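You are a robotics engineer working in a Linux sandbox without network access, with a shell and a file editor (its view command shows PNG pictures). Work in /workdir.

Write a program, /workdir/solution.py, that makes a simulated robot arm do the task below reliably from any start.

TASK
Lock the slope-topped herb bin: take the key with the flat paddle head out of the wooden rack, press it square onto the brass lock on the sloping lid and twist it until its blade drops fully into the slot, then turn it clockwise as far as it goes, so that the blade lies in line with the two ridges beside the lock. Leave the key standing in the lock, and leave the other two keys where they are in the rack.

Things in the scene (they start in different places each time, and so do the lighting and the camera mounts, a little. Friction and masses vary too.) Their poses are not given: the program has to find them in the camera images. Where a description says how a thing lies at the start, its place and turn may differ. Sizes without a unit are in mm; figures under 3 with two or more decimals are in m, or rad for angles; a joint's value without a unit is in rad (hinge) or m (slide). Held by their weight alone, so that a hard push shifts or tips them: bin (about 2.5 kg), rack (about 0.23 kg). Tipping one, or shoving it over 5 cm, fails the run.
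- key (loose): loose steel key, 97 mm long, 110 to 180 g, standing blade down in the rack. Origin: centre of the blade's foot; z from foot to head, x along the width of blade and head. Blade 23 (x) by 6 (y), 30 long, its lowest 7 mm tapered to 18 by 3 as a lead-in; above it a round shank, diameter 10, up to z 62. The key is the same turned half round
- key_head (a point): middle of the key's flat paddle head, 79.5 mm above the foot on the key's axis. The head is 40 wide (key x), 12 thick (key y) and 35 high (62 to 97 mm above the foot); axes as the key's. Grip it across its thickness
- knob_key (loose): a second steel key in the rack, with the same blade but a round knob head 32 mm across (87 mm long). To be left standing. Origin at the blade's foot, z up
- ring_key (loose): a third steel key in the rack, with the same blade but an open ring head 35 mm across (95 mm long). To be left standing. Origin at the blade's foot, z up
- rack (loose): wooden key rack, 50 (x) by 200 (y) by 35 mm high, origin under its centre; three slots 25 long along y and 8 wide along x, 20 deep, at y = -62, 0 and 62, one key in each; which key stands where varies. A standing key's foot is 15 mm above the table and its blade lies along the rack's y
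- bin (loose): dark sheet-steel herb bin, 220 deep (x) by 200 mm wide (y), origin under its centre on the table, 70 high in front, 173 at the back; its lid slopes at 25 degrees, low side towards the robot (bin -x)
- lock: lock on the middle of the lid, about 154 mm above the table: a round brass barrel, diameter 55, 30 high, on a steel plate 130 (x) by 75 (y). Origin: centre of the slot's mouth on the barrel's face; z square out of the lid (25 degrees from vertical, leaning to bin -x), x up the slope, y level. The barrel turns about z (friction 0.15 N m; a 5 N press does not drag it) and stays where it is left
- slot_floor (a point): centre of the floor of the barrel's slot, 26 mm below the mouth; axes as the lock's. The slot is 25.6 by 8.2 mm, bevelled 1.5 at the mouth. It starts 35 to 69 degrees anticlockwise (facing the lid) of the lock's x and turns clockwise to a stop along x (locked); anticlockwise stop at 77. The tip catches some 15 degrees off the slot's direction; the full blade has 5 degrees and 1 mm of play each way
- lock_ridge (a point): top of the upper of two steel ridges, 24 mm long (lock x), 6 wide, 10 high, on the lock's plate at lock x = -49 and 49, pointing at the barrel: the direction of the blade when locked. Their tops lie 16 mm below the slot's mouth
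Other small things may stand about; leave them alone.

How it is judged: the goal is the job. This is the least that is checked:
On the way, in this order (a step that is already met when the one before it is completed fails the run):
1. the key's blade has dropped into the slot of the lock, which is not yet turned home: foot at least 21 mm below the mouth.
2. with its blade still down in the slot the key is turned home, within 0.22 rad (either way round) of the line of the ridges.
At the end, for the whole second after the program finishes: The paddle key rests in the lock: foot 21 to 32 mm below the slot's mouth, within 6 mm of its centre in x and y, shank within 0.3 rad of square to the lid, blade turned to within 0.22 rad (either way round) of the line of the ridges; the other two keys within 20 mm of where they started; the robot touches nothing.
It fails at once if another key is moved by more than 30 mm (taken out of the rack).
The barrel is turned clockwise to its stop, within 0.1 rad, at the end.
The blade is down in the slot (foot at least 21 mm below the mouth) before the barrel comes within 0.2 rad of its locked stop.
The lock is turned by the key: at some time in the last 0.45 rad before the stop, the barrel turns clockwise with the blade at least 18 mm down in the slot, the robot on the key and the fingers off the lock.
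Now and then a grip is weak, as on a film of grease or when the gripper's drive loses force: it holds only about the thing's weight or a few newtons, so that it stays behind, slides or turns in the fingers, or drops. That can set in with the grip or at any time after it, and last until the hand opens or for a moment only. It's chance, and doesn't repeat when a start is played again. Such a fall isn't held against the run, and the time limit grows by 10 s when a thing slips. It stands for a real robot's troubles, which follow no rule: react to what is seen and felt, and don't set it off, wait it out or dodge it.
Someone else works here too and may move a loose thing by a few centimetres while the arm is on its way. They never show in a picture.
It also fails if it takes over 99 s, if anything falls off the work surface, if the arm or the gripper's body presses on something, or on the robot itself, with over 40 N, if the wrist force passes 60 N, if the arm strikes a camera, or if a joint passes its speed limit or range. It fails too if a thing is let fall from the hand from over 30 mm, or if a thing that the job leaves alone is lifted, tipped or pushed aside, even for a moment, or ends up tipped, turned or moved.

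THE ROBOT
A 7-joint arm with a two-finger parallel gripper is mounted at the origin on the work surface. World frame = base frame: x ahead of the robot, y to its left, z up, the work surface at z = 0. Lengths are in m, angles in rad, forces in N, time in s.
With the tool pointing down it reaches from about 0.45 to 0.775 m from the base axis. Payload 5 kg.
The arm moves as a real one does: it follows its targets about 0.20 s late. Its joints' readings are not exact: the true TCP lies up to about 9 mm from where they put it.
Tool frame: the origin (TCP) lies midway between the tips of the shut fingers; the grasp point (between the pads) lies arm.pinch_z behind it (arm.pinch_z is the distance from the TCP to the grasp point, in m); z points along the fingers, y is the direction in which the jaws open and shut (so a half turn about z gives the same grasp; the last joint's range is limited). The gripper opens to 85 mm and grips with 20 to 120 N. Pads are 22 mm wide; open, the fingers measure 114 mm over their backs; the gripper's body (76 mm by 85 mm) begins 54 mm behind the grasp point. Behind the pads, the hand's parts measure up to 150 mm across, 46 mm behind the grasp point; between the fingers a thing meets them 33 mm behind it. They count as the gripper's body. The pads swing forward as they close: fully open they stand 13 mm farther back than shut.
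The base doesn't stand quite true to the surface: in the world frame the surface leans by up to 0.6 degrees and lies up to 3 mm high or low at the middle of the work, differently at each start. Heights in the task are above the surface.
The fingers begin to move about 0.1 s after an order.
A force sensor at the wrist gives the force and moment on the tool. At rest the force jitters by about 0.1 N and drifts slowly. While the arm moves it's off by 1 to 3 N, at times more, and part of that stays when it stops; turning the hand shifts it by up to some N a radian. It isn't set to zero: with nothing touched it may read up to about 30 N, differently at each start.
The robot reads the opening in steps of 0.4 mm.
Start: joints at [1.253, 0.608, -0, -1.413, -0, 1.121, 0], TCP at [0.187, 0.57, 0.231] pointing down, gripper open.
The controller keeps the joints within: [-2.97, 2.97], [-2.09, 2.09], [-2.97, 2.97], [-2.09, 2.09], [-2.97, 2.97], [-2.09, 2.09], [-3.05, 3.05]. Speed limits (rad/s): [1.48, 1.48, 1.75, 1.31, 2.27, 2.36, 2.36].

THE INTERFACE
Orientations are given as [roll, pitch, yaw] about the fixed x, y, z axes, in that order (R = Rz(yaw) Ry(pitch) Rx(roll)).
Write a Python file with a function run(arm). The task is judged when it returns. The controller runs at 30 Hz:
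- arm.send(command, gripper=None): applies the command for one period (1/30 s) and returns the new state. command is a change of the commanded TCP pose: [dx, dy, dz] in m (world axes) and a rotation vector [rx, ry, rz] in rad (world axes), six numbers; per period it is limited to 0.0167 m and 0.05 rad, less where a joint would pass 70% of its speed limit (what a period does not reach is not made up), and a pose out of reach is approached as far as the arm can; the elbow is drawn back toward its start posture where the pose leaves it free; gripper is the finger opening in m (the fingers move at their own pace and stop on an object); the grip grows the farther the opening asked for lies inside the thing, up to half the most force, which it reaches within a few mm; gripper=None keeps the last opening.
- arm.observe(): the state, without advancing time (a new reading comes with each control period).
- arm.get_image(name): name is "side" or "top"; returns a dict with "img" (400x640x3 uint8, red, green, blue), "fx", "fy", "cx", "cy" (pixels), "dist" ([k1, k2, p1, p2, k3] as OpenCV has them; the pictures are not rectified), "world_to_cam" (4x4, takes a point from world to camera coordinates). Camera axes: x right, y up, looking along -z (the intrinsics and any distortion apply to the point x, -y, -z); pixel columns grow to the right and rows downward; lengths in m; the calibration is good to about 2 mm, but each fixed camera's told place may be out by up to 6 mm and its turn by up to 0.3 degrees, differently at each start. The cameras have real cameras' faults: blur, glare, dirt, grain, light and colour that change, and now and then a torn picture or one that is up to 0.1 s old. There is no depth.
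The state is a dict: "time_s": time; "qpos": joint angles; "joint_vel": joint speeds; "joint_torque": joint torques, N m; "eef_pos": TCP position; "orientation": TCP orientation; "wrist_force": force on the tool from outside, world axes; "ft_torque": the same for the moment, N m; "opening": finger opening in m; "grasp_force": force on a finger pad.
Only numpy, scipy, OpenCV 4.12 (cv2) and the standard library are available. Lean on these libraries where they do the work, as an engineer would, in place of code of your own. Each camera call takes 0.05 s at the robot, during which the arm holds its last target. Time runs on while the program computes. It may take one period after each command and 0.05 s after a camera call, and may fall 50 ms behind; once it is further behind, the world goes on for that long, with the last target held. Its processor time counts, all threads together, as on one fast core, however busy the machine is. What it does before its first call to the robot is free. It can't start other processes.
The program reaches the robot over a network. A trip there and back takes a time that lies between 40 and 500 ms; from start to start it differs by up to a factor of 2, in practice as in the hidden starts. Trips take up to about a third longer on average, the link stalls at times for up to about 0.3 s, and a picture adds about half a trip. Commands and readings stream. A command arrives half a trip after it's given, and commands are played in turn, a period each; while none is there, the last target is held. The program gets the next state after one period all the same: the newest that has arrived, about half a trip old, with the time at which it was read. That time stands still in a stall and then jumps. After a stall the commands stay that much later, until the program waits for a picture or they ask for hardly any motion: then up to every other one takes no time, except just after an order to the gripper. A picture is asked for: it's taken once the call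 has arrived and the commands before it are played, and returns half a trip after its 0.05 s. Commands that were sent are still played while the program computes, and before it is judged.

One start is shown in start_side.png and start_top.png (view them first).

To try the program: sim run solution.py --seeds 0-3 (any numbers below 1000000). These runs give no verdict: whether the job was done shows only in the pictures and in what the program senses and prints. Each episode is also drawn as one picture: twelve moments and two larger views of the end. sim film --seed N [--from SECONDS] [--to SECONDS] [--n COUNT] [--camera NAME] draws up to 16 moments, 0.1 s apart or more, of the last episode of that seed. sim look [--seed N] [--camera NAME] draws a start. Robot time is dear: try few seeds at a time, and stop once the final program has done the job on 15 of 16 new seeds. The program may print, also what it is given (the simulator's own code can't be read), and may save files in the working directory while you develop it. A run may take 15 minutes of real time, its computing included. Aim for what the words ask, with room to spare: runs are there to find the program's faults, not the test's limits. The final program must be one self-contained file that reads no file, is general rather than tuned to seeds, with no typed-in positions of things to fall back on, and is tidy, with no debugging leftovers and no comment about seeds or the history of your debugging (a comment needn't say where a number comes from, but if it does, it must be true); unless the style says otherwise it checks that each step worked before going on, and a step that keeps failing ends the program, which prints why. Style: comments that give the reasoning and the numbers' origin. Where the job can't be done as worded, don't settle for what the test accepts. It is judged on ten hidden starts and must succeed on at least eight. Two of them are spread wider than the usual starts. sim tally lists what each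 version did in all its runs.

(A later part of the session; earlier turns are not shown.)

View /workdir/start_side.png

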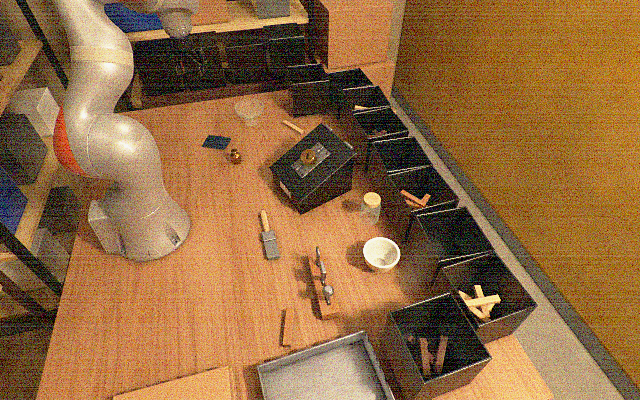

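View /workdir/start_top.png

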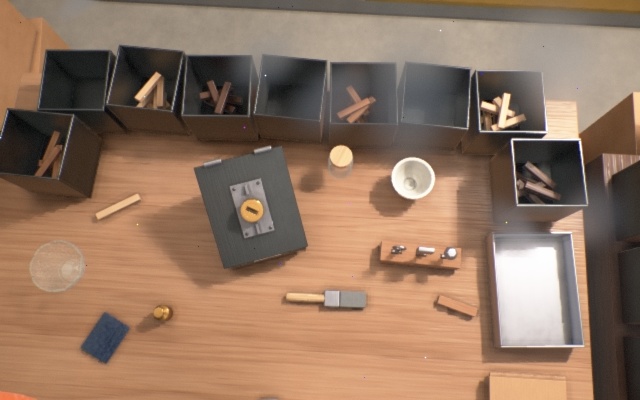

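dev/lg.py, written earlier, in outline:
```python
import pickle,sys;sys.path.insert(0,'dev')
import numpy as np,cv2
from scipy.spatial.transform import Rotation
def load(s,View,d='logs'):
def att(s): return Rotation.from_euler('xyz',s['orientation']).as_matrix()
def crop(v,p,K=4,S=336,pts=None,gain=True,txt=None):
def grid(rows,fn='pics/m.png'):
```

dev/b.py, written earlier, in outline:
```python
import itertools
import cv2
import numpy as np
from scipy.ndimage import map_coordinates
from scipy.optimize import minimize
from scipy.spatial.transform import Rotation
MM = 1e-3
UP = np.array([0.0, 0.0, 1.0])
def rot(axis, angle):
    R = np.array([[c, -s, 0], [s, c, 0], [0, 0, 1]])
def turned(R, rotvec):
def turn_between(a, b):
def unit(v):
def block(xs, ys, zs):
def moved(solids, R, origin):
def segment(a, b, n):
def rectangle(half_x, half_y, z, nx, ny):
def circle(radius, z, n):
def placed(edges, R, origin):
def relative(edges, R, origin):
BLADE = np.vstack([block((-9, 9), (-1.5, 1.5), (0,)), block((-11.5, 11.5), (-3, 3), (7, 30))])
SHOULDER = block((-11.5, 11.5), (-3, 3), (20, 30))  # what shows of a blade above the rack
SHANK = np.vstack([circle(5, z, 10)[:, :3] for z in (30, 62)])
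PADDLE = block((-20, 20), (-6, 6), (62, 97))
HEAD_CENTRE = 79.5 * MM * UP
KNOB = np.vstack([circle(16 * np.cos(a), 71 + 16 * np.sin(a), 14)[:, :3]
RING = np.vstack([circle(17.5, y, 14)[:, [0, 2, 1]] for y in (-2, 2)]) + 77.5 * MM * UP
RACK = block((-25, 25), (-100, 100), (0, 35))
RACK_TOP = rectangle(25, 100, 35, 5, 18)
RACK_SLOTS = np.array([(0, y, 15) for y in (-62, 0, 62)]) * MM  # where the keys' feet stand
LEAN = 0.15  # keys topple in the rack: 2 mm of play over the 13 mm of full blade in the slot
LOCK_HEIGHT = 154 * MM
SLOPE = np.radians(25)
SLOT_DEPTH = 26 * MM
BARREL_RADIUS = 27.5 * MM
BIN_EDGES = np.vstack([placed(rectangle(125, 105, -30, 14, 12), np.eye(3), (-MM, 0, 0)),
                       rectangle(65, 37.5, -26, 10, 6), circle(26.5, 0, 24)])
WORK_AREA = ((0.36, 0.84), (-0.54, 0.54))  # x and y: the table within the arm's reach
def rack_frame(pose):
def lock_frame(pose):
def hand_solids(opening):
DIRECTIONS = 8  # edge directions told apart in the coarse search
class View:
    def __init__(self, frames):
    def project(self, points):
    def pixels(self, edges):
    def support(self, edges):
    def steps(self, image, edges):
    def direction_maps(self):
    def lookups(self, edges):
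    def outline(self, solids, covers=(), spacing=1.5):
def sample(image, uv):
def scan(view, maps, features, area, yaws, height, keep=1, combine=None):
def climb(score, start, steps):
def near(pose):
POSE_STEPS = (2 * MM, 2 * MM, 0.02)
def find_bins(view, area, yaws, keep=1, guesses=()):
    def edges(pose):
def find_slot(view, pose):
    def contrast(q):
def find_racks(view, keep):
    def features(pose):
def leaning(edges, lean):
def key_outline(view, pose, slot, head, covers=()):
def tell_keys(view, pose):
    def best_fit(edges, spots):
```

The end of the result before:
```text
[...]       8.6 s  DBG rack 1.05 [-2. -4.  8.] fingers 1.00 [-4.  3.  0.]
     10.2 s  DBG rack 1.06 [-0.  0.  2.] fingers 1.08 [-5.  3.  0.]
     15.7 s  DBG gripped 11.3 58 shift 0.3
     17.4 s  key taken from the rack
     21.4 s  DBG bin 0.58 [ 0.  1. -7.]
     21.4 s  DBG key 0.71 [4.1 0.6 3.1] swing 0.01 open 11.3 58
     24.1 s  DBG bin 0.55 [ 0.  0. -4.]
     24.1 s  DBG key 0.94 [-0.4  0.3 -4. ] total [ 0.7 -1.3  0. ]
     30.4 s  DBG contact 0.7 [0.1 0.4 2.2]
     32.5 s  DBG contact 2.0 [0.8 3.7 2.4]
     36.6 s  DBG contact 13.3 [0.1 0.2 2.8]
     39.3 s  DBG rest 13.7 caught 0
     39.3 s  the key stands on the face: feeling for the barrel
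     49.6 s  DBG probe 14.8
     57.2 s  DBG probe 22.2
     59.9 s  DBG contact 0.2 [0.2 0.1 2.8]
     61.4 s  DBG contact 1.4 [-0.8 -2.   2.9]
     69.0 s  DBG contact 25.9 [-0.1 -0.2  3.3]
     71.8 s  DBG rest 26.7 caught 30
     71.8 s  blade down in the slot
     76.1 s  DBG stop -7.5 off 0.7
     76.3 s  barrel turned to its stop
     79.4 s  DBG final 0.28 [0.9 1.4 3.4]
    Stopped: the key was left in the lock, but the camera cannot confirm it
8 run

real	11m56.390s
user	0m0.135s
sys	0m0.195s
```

```bash
cd /workdir; cat > dev/t13.py <<'E'
from lg import *
curves(13,28,56,'pics/m.png');curves(15,10,55,'pics/m2.png');curves(12,31,45,'pics/m3.png')
E
python3 dev/t13.py; sim film --seed 13 --from 30 --to 66 --n 8; sim film --seed 18 --from 31 --to 38 --n 8
```

View /workdir/pics/m.png

View /workdir/pics/m2.png

View /workdir/pics/m3.png

```text
picture: /workdir/pics/part_0_13.png
picture: /workdir/pics/part_1_18.png
```

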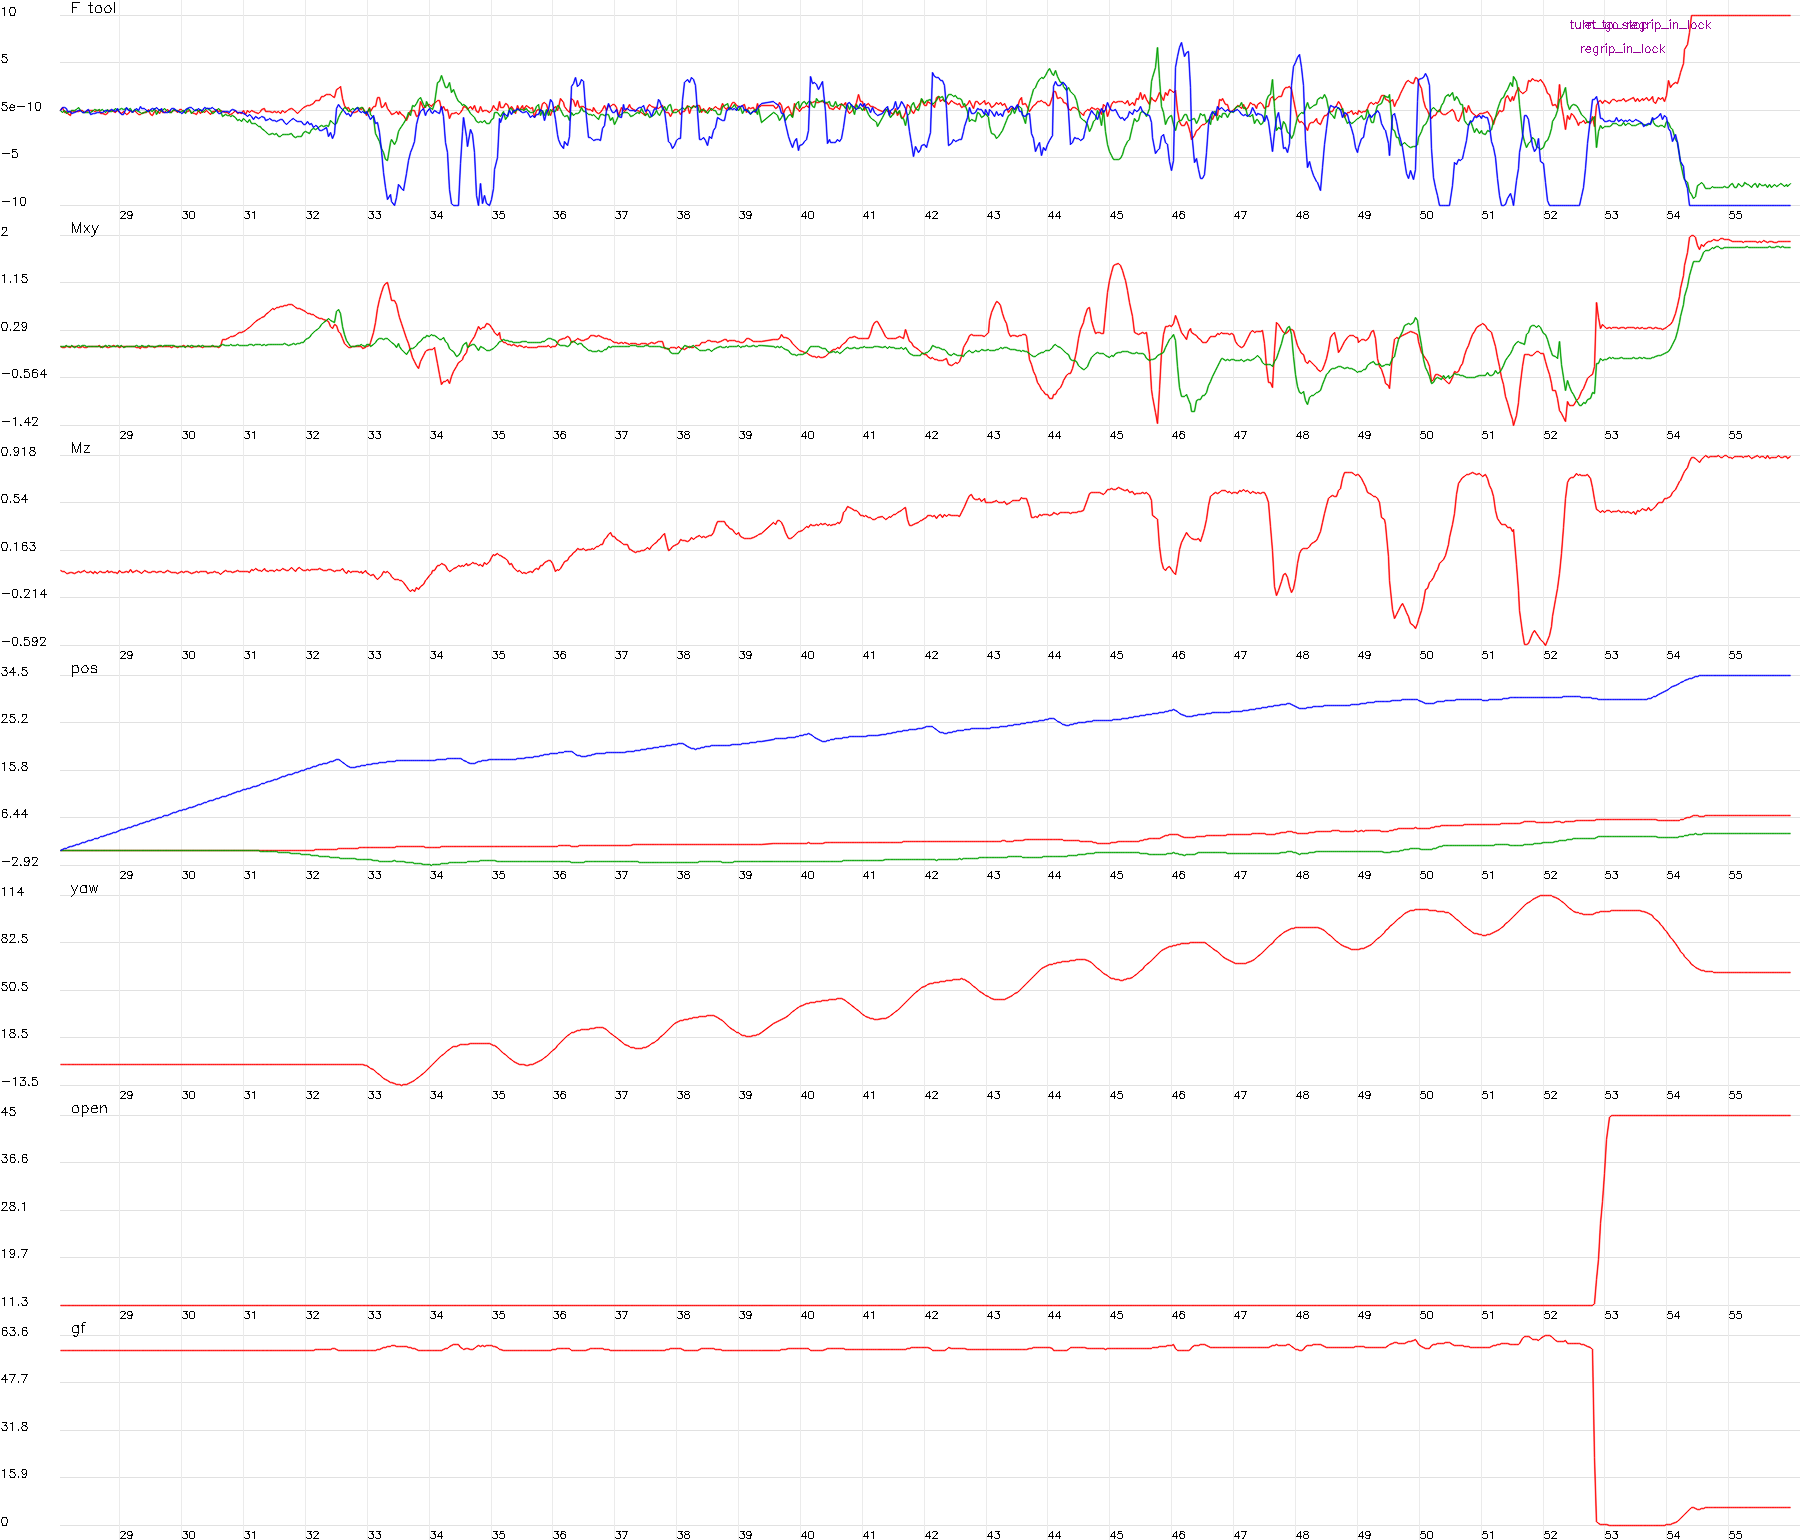

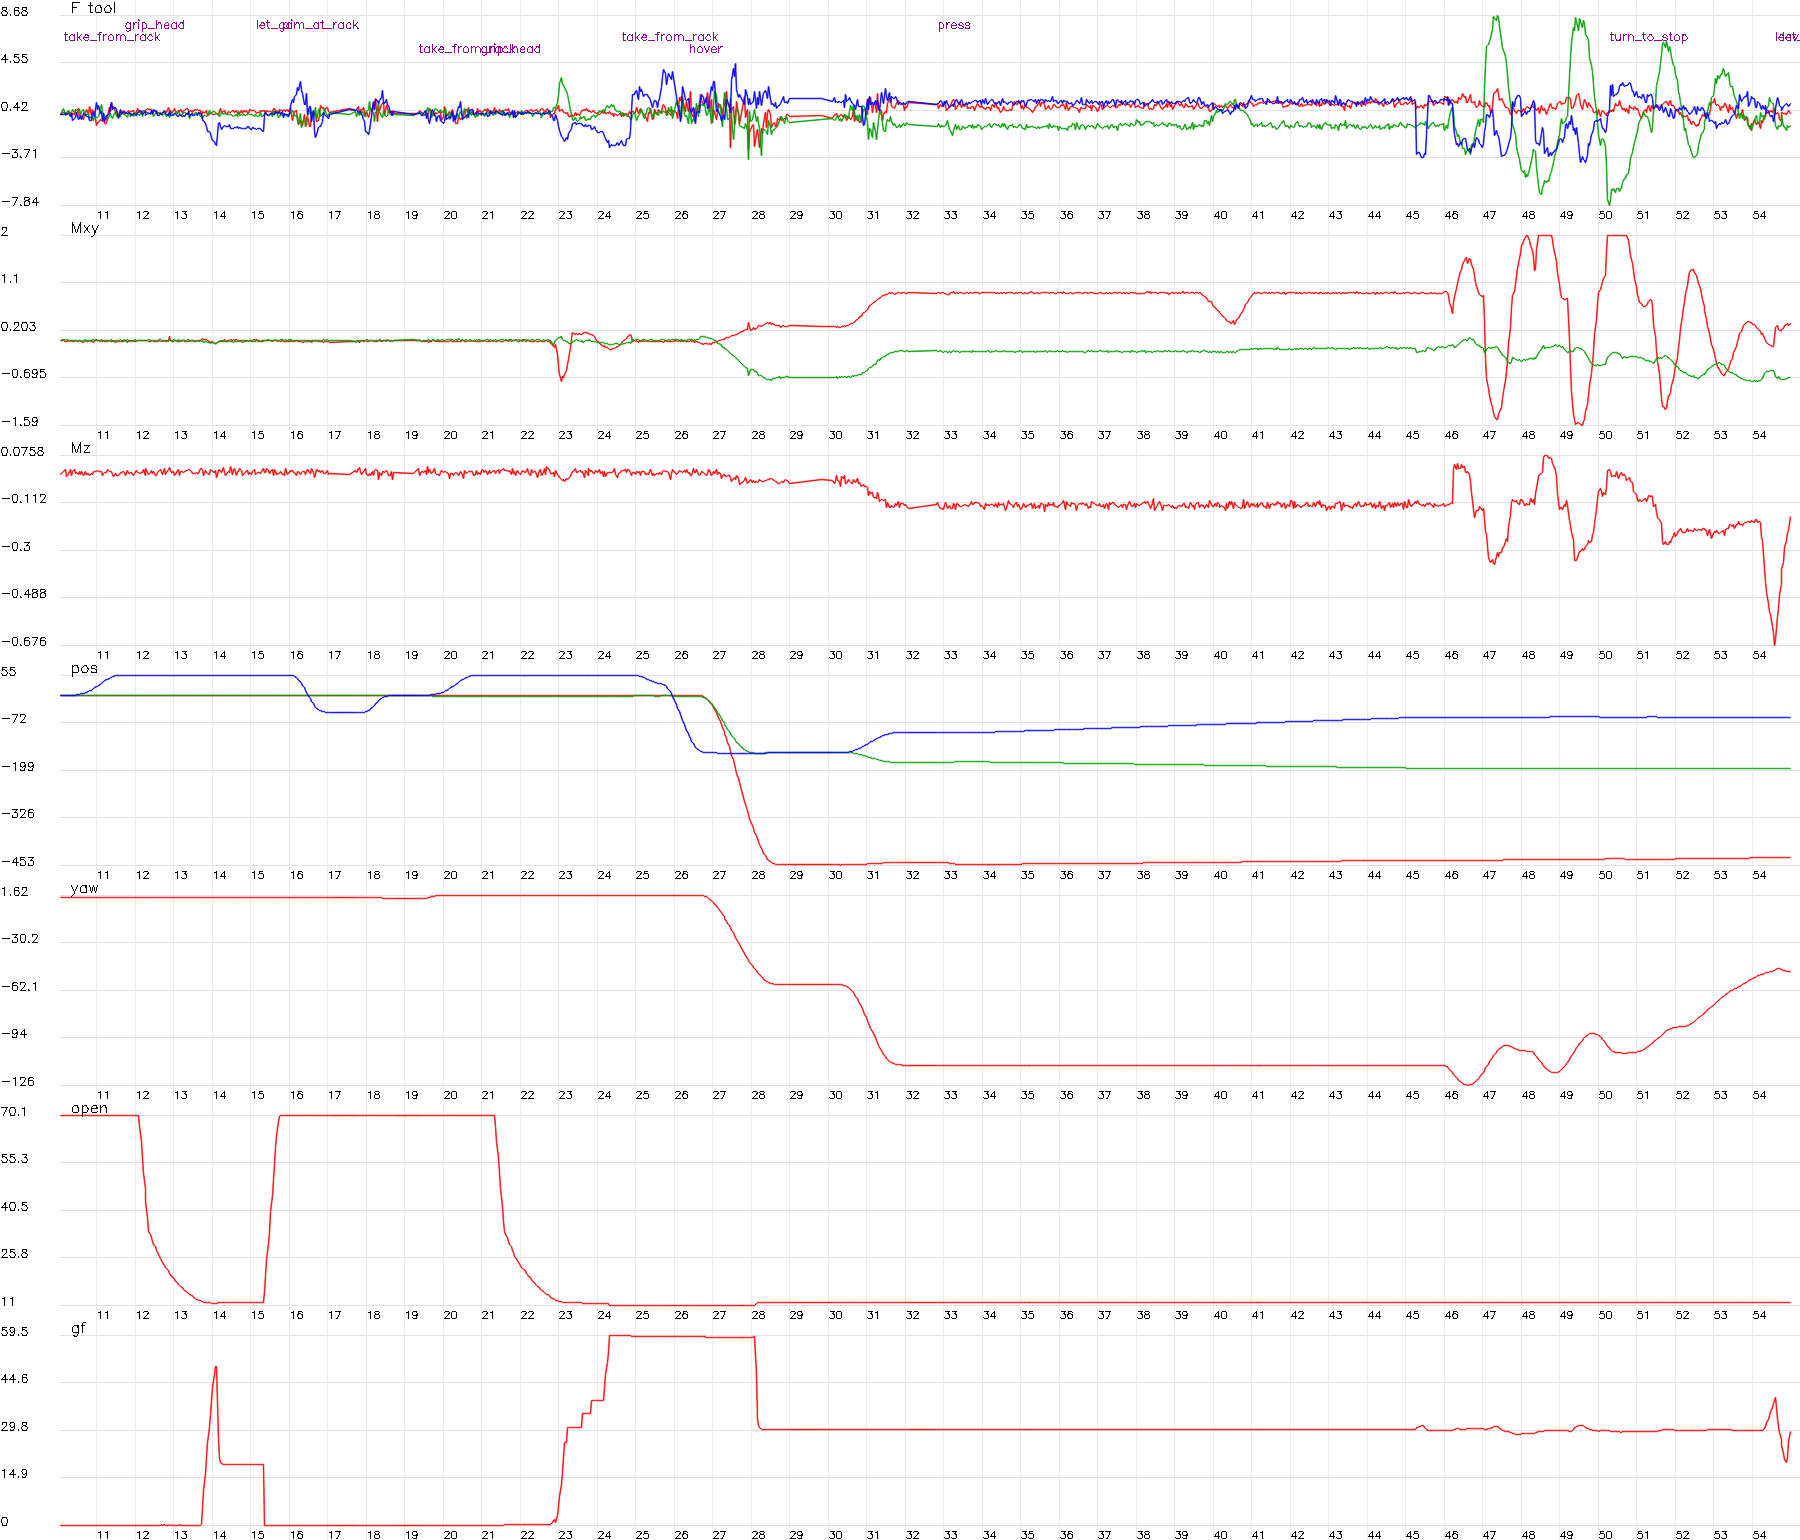

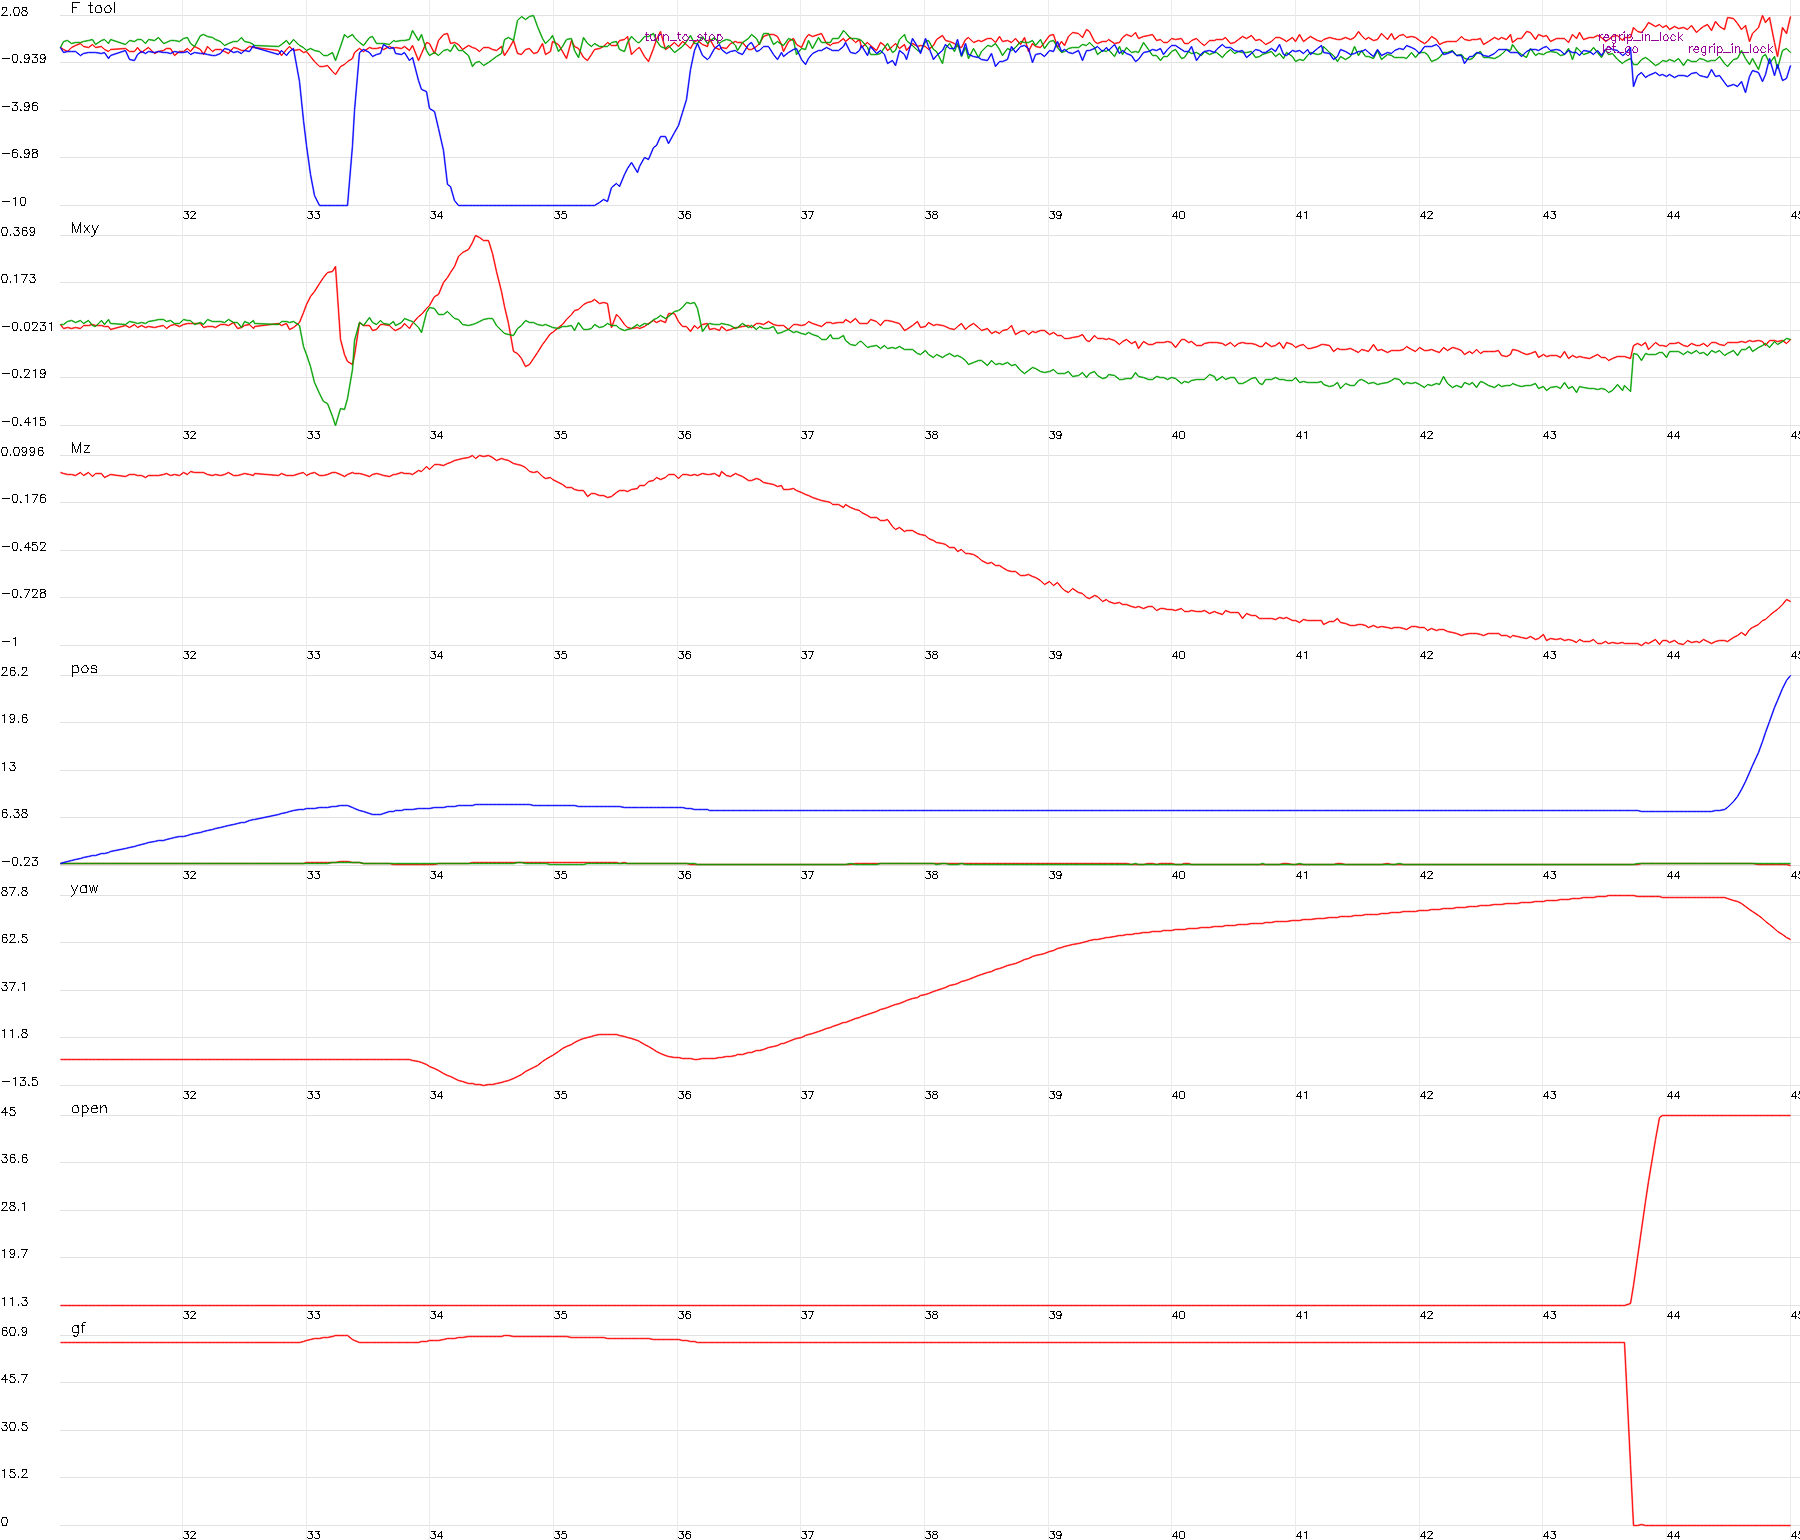

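```bash
cd /workdir; cat > dev/t14.py <<'E'
from lg import *;from b import *
import pickle
D={};rows=[]
def pose(st): R=att(st);return R@FLIP,st['eef_pos']+R[:,2]*GRIP_HEIGHT,moved(hand_solids(.0113),R,st['eef_pos'])
for s in list(range(3,12))+[14,15,16,17,18]:
    log,P=load(s,View)
    Q=[p for p in P if p[1]['tag'] in('aim_at_lock','hover')];(_,s1,hi),(_,s2,lo)=Q[-2:]
    T=[x for x in log if x['tag'] in('turn','turn_to_stop')];Ka,fa,_=pose(T[45]);Kb,fb,_=pose(T[-16]);ox=np.linalg.lstsq((Ka-Kb)[:,:2],fb-fa,rcond=None)[0]
    pr=[x for x in log if x['tag']=='press'];i=[k for k,x in enumerate(pr) if x['time_s']<T[0]['time_s']-(2.9 if s>10 else 0)-(2.2 if s==15 else 0)][-1]
    Kt,ft,_=pose(pr[i]);true=ft+Kt[:,2]*.0258
    b=find_bins(P[0][2],WORK_AREA,np.radians(np.arange(-60,61,4)),4)[0][1];b=find_bins(hi,*near(b))[0][1];B=find_bins(lo,*near(b),1,[b])[0][1]
    D[s]=dict(bg=P[1][2],hi=hi,lo=lo,s1=s1,s2=s2,true=true,ox=ox,B=B)
    if s in(11,16,17,18):
        K,f,H=pose(s1);sc,sh,sw=find_key(hi,P[1][2],K,f,H,(0,.063),(.024,.032));K2,f2,H2=pose(s2);fin=P[-1][2];Kf=lock_frame(B)[0];ff=lock_frame(B)[1]-.026*Kf[:,2]
        rows.append([crop(Q[0][2],f+K[:,2]*.03,7,378),crop(hi,f+K[:,2]*.03,7,378,hi.outline(moved([BLADE,SHANK,PADDLE],K,f+sh),H,1)),crop(lo,f2+K[:,2]*.03,7,378,lo.outline(moved([BLADE,SHANK,PADDLE],K2,f2+sh),H2,1)),crop(fin,ff+K[:,2]*.05,7,378,fin.outline(moved([SHANK,PADDLE],Kf,ff),[],1))])
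pickle.dump(D,open('data/lock.pk','wb'));grid(rows)
E
python3 dev/t14.py
```

View /workdir/pics/m.png

View /workdir/pics/part_1_18.png

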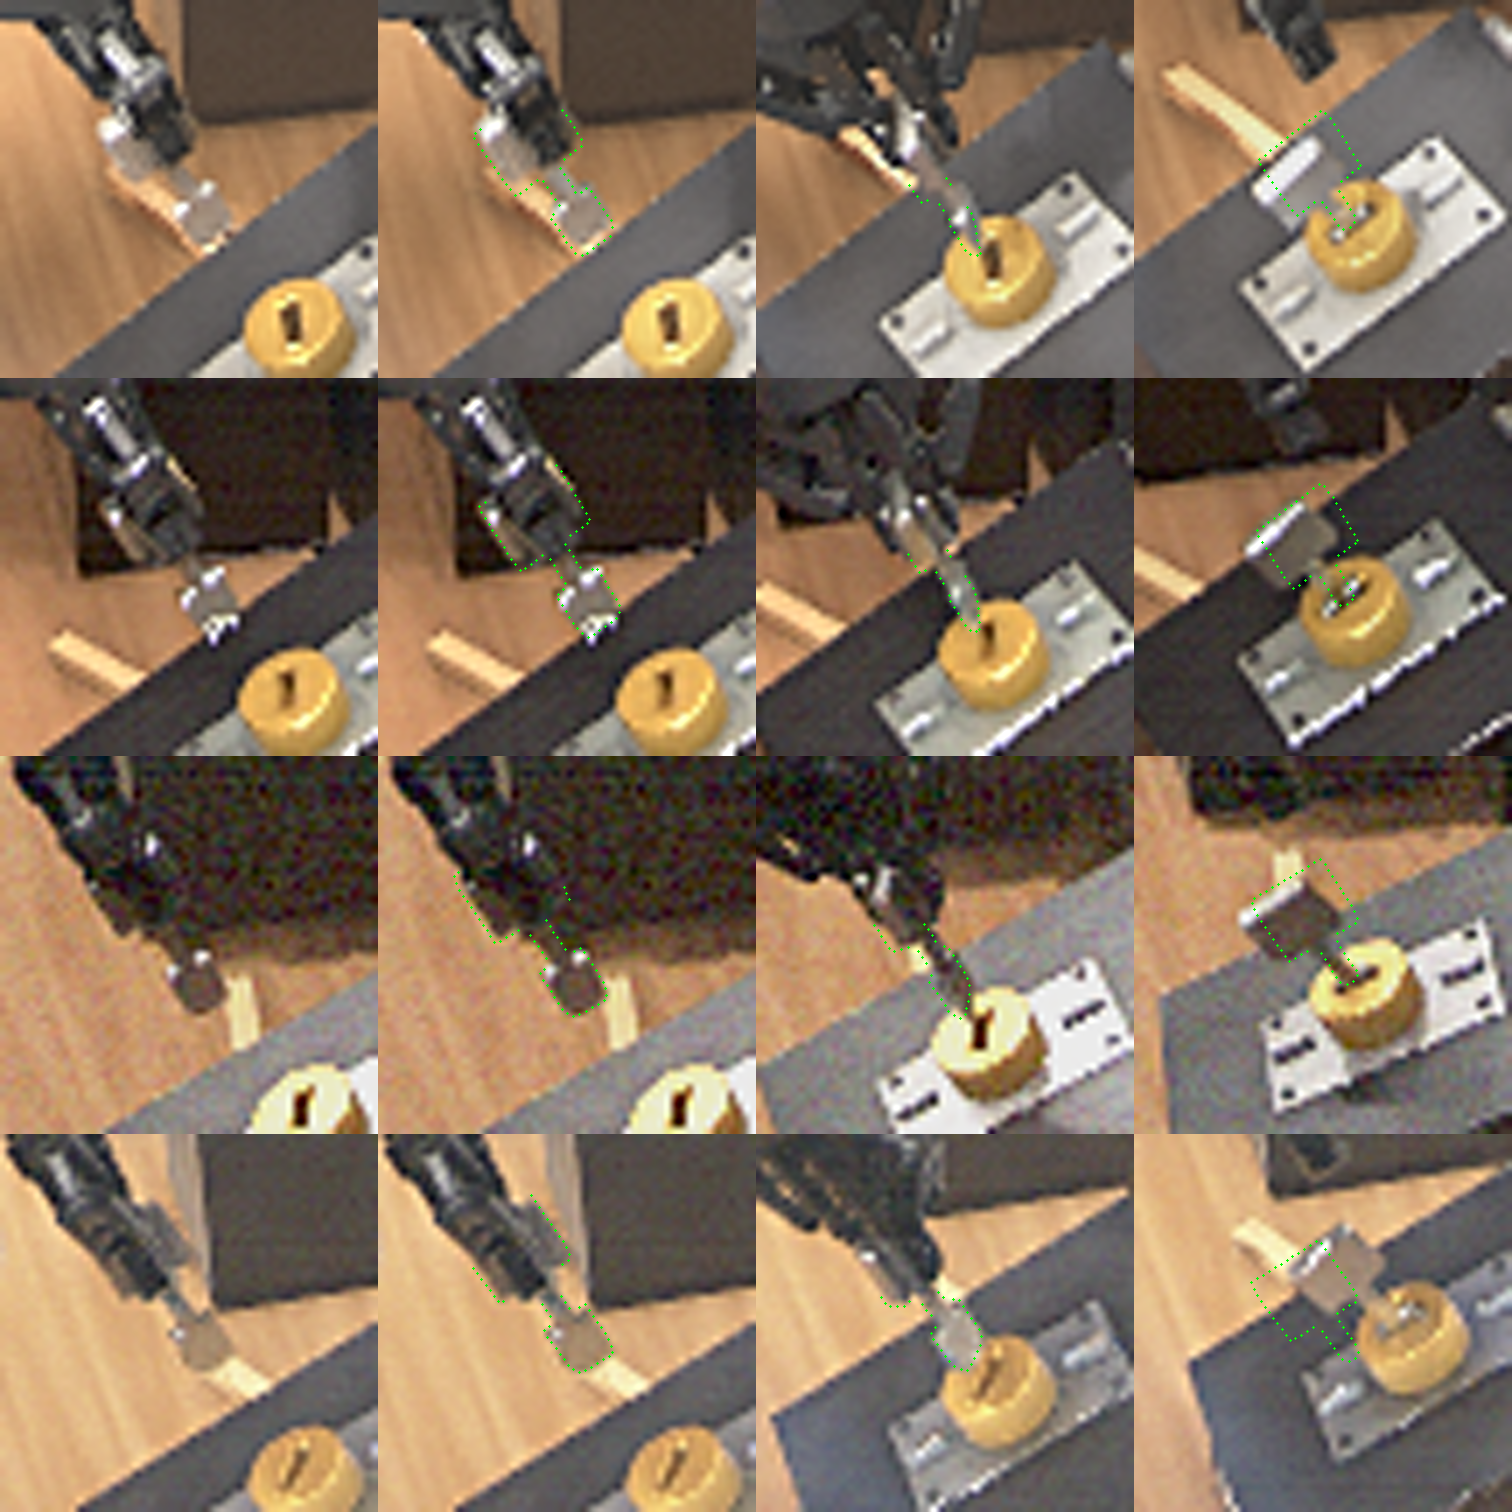

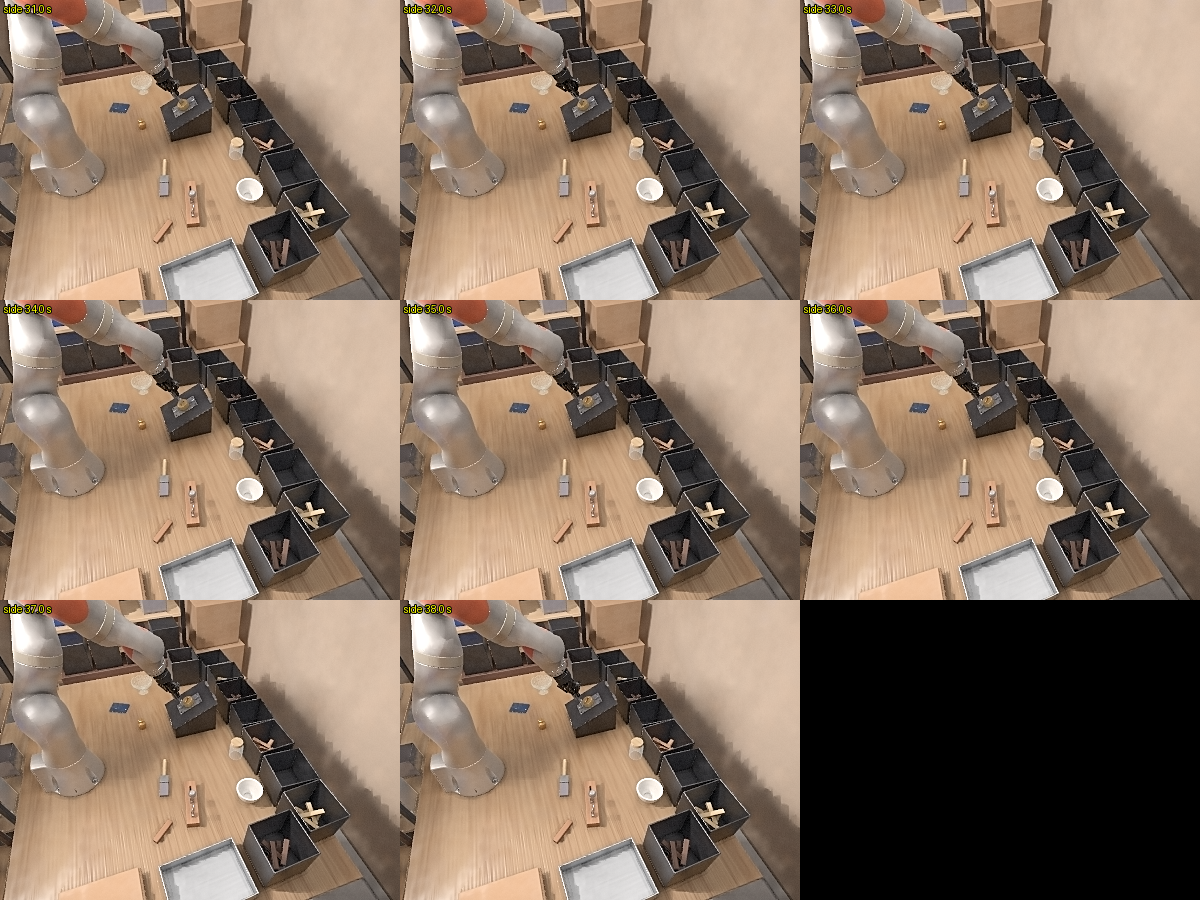

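```bash
cd /workdir; cat > dev/t15.py <<'E'
from lg import *;from b import *
D=pickle.load(open('data/lock.pk','rb'))
def pose(st): R=att(st);return R@FLIP,st['eef_pos']+R[:,2]*GRIP_HEIGHT,moved(hand_solids(.0113),R,st['eef_pos'])
def fk(view,before,K,foot,hand,part,span,swings=(),wg=.5,wb=.3,wc=1,prior=(0,0,0)):
    edges = relative(view.outline(moved([BLADE, SHANK, PADDLE], K, foot), hand, 1.0), K, foot)
    edges = edges[(edges[:, 2] < part[1])]
    axes = np.c_[unit(np.cross(foot - view.eye, K[:, 2])), K[:, 2]]
    change = wc*change_map(view, before, foot)+wg*(view.grey-before.grey)
    def pose(q):
        swung = K @ rot("y", q[2]) if swings else K
        return swung, foot + axes @ q[:2] + (K - swung) @ HEAD_CENTRE
    def score(q):
        at = placed(edges, *pose(q))
        return view.support(at) - wb * before.support(at) + view.steps(change, at).mean()-np.abs(q)@prior
    across, along = (np.arange(-half, half + MM, 4 * MM) for half in span)
    grid = np.array(list(itertools.product(across, along, swings or [0.0])));S=np.array([score(q) for q in grid])
    value, q = climb(score, grid[S.argmax()], (2 * MM, 2 * MM, 0.03))
    far=np.array([np.linalg.norm(pose(g)[1]-pose(q)[1])>.012 or abs(g[2]-q[2])>.25 for g in grid])
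    return value, pose(q)[1] - foot, q[2],S[far].max() if far.any() else 0
if __name__=='__main__':
  for wg,wb in((0,.3),(.7,.3),(.7,0)):
    print(wg,wb);E=[]
    for s,d in D.items():
        K1,f1,H=pose(d['s1']);sc,sh,sw,s2=fk(d['hi'],d['bg'],K1,f1,H,(0,.063),(.024,.028),(-.4,-.2,0,.2,.4),wg,wb,prior=(0,0,.2))
        K,f,H=pose(d['s2']);ray=unit(f-d['hi'].eye);r1=unit(f1-d['hi'].eye);lev=sh-r1*sh[2]/r1[2];H=moved(H,np.eye(3),lev);seen=lock_frame(d['B'])[1]
        row=[]
        sc2,m,_,_=fk(d['lo'],d['hi'],K,f+lev,H,(0,.05),(.004,.004),(),wg,wb)
        a=unit(np.cross(ray,K[:,2]));dx=K[:,0]-K1[:,0];ox=(m@a)*(dx@a)/((dx@a)**2+.05);m2=ox*dx;m2=m2+a*((m-m2)@a)
        for mm in(0*m,m,m2,(m+m2)/2):
            e=d['true']-(seen-lev-(mm-ray*mm[2]/ray[2]));row+=list(((e-ray*(e@K[:,2])/(ray@K[:,2]))@K*1e3)[:2])
        print(s,'%.2f %.2f sw %.2f | %.2f'%(sc,s2,sw,sc2),np.round(row,1),'ox %.1f %.1f z %.1f'%(ox*1e3,d['ox'][0]*1e3,e@K[:,2]*1e3))
        if s!=18:E.append(row)
    print(np.mean(E,0),np.std(E,0))
E
python3 dev/t15.py
```

```text
0 0.3
3 0.99 0.50 sw -0.00 | 0.76 [ 5.3 12.  -3.   0.3  3.6  7.2  0.3  3.7] ox -4.8 -6.1 z 4.7
4 0.63 0.29 sw -0.01 | 0.72 [ 4.5  7.1  2.  -0.4  5.   6.1  3.5  2.8] ox -1.1 -2.6 z -0.3
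5 1.11 0.53 sw 0.02 | 1.12 [3.6 7.3 0.7 1.8 2.5 3.3 1.6 2.5] ox -4.9 -5.8 z 6.6
6 0.74 0.37 sw 0.00 | 1.06 [ 5.7  3.7 -0.7  0.6  6.4  5.1  2.9  2.8] ox 1.3 0.4 z 0.6
7 1.14 0.52 sw 0.00 | 0.97 [ 1.7  6.2 -0.1 -1.3  1.9  1.5  0.9  0.1] ox -6.2 -3.6 z 4.9
8 0.91 0.40 sw 0.00 | 0.95 [ 5.4  9.3 -0.1  1.6  3.6  4.4  1.7  3. ] ox -5.6 -6.8 z 2.1
9 0.92 0.37 sw -0.01 | 1.00 [ 3.2  2.9  0.2 -1.6  3.   3.6  1.6  1. ] ox 0.6 -1.8 z -1.2
10 0.95 0.45 sw 0.00 | 0.94 [6.7 5.9 2.4 1.1 6.8 6.6 4.6 3.8] ox 0.6 -4.2 z 2.6
11 0.45 0.36 sw -0.03 | 0.79 [-0.3  2.3  2.2  1.5 -1.4  0.4  0.4  1. ] ox -1.9 -2.3 z -2.9
14 0.97 0.43 sw -0.00 | 1.04 [2.3 3.7 0.3 0.7 1.5 1.7 0.9 1.2] ox -2.0 0.4 z -3.5
15 1.09 0.54 sw 0.00 | 1.13 [3.5 6.7 0.8 0.2 3.4 3.9 2.1 2.1] ox -2.6 -5.1 z 1.2
16 0.61 0.39 sw 0.05 | 0.83 [1.5 3.  4.5 2.7 0.5 1.3 2.5 2. ] ox -1.7 0.6 z -4.5
17 0.68 0.45 sw 0.01 | 0.98 [ 3.5  3.9  4.5  0.4  0.4 -2.1  2.4 -0.9] ox -6.1 -2.5 z 1.2
18 0.71 0.37 sw 0.00 | 0.94 [ 26.3 -13.7  23.3 -16.7  26.4 -12.8  24.8 -14.8] ox 1.0 0.9 z -12.8
[3.59 5.7  1.04 0.58 2.86 3.29 1.95 1.93] [1.87 2.73 2.   1.17 2.28 2.57 1.2  1.35]
0.7 0.3
3 1.07 0.57 sw -0.01 | 0.93 [ 6.7 12.5 -2.   1.1  5.4  8.6  1.7  4.8] ox -4.0 -6.1 z 4.8
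4 0.87 0.38 sw -0.01 | 0.81 [ 4.4  7.3  2.  -0.6  5.1  6.   3.6  2.7] ox -1.5 -2.6 z -0.4
5 1.14 0.62 sw 0.01 | 0.98 [4.  7.5 4.1 3.9 2.7 2.7 3.4 3.3] ox -5.8 -5.8 z 6.2
6 0.91 0.44 sw 0.00 | 1.26 [ 5.6  3.9 -0.8  0.4  6.1  4.7  2.6  2.5] ox 0.8 0.4 z 0.5
7 1.33 0.61 sw 0.00 | 0.96 [ 2.5  6.6 -0.1 -1.4  2.7  2.6  1.3  0.6] ox -5.3 -3.6 z 4.9
8 1.24 0.60 sw 0.00 | 0.89 [ 5.4  9.4 -0.3  1.6  3.7  4.4  1.7  3. ] ox -5.6 -6.8 z 2.1
9 1.10 0.42 sw -0.01 | 1.18 [ 3.4  3.5  0.2 -1.6  3.2  3.9  1.7  1.2] ox 0.4 -1.8 z -1.2
10 1.33 0.62 sw 0.00 | 1.00 [6.7 5.9 2.9 1.5 6.8 6.3 4.9 3.9] ox 0.4 -4.2 z 2.5
11 0.70 0.47 sw -0.00 | 0.76 [8.2 4.6 2.3 1.5 7.2 2.9 4.7 2.2] ox -1.7 -2.3 z -3.1
14 1.26 0.54 sw -0.00 | 1.19 [2.8 3.8 0.3 1.1 2.4 2.9 1.4 2. ] ox -0.9 0.4 z -3.3
15 1.36 0.68 sw 0.01 | 1.51 [ 3.6  6.6 -0.3 -1.1  3.4  4.4  1.6  1.6] ox -2.1 -5.1 z 1.2
16 0.92 0.66 sw 0.04 | 0.84 [1.4 2.9 4.4 2.7 0.6 1.4 2.5 2. ] ox -1.5 0.6 z -4.5
17 0.84 0.62 sw 0.01 | 0.88 [ 4.2  3.7  4.1 -0.   1.3 -1.7  2.7 -0.9] ox -5.4 -2.5 z 1.2
18 0.88 0.52 sw 0.00 | 0.90 [ 26.5 -13.4  22.3 -17.1  26.8 -11.4  24.6 -14.2] ox 2.3 0.9 z -12.5
[4.54 6.02 1.3  0.69 3.88 3.78 2.59 2.23] [1.84 2.66 2.04 1.55 1.98 2.41 1.18 1.39]
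0.7 0
3 1.12 0.59 sw -0.01 | 0.98 [ 6.7 12.6 -2.1  1.3  5.5  9.1  1.7  5.2] ox -3.5 -6.1 z 4.9
4 0.88 0.40 sw -0.01 | 0.85 [ 4.5  7.2  2.  -0.6  5.1  6.   3.5  2.7] ox -1.3 -2.6 z -0.4
5 1.18 0.66 sw 0.01 | 0.99 [3.9 7.5 4.1 3.8 2.6 2.6 3.3 3.2] ox -5.8 -5.8 z 6.3
6 1.00 0.51 sw 0.00 | 1.28 [ 5.5  3.8 -0.7  0.4  6.   4.6  2.7  2.5] ox 0.8 0.4 z 0.5
7 1.36 0.64 sw 0.00 | 0.98 [ 2.5  6.6  0.2 -1.1  2.7  2.4  1.5  0.6] ox -5.6 -3.6 z 4.8
8 1.30 0.66 sw 0.00 | 0.90 [ 5.4  9.5 -0.3  1.6  3.6  4.4  1.7  3. ] ox -5.7 -6.8 z 2.1
9 1.18 0.50 sw -0.01 | 1.23 [ 3.4  3.   0.2 -1.6  3.1  3.8  1.6  1.1] ox 0.6 -1.8 z -1.2
10 1.36 0.64 sw 0.00 | 1.03 [6.7 5.8 2.8 1.4 6.8 6.4 4.8 3.9] ox 0.6 -4.2 z 2.5
11 0.74 0.58 sw -0.04 | 0.75 [2.6 2.3 2.1 1.5 2.2 1.6 2.2 1.5] ox -0.7 -2.3 z -2.9
14 1.35 0.61 sw -0.00 | 1.21 [2.8 3.9 0.3 1.1 2.3 2.7 1.3 1.9] ox -1.2 0.4 z -3.3
15 1.38 0.70 sw 0.01 | 1.54 [ 3.4  6.5 -0.5 -1.3  3.3  4.3  1.4  1.5] ox -2.1 -5.1 z 1.2
16 0.96 0.72 sw 0.05 | 0.85 [1.3 2.8 5.7 3.1 0.4 1.3 3.1 2.2] ox -1.6 0.6 z -4.6
17 0.87 0.65 sw 0.03 | 0.90 [ 5.1  4.9  4.1 -0.   1.8 -1.4  2.9 -0.7] ox -6.3 -2.5 z 1.2
18 0.95 0.60 sw -0.00 | 0.92 [ 26.4 -13.5  22.3 -17.1  26.7 -11.5  24.5 -14.3] ox 2.3 0.9 z -12.5
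[4.15 5.87 1.37 0.73 3.49 3.67 2.43 2.2 ] [1.61 2.81 2.2  1.59 1.78 2.55 1.02 1.45]
```

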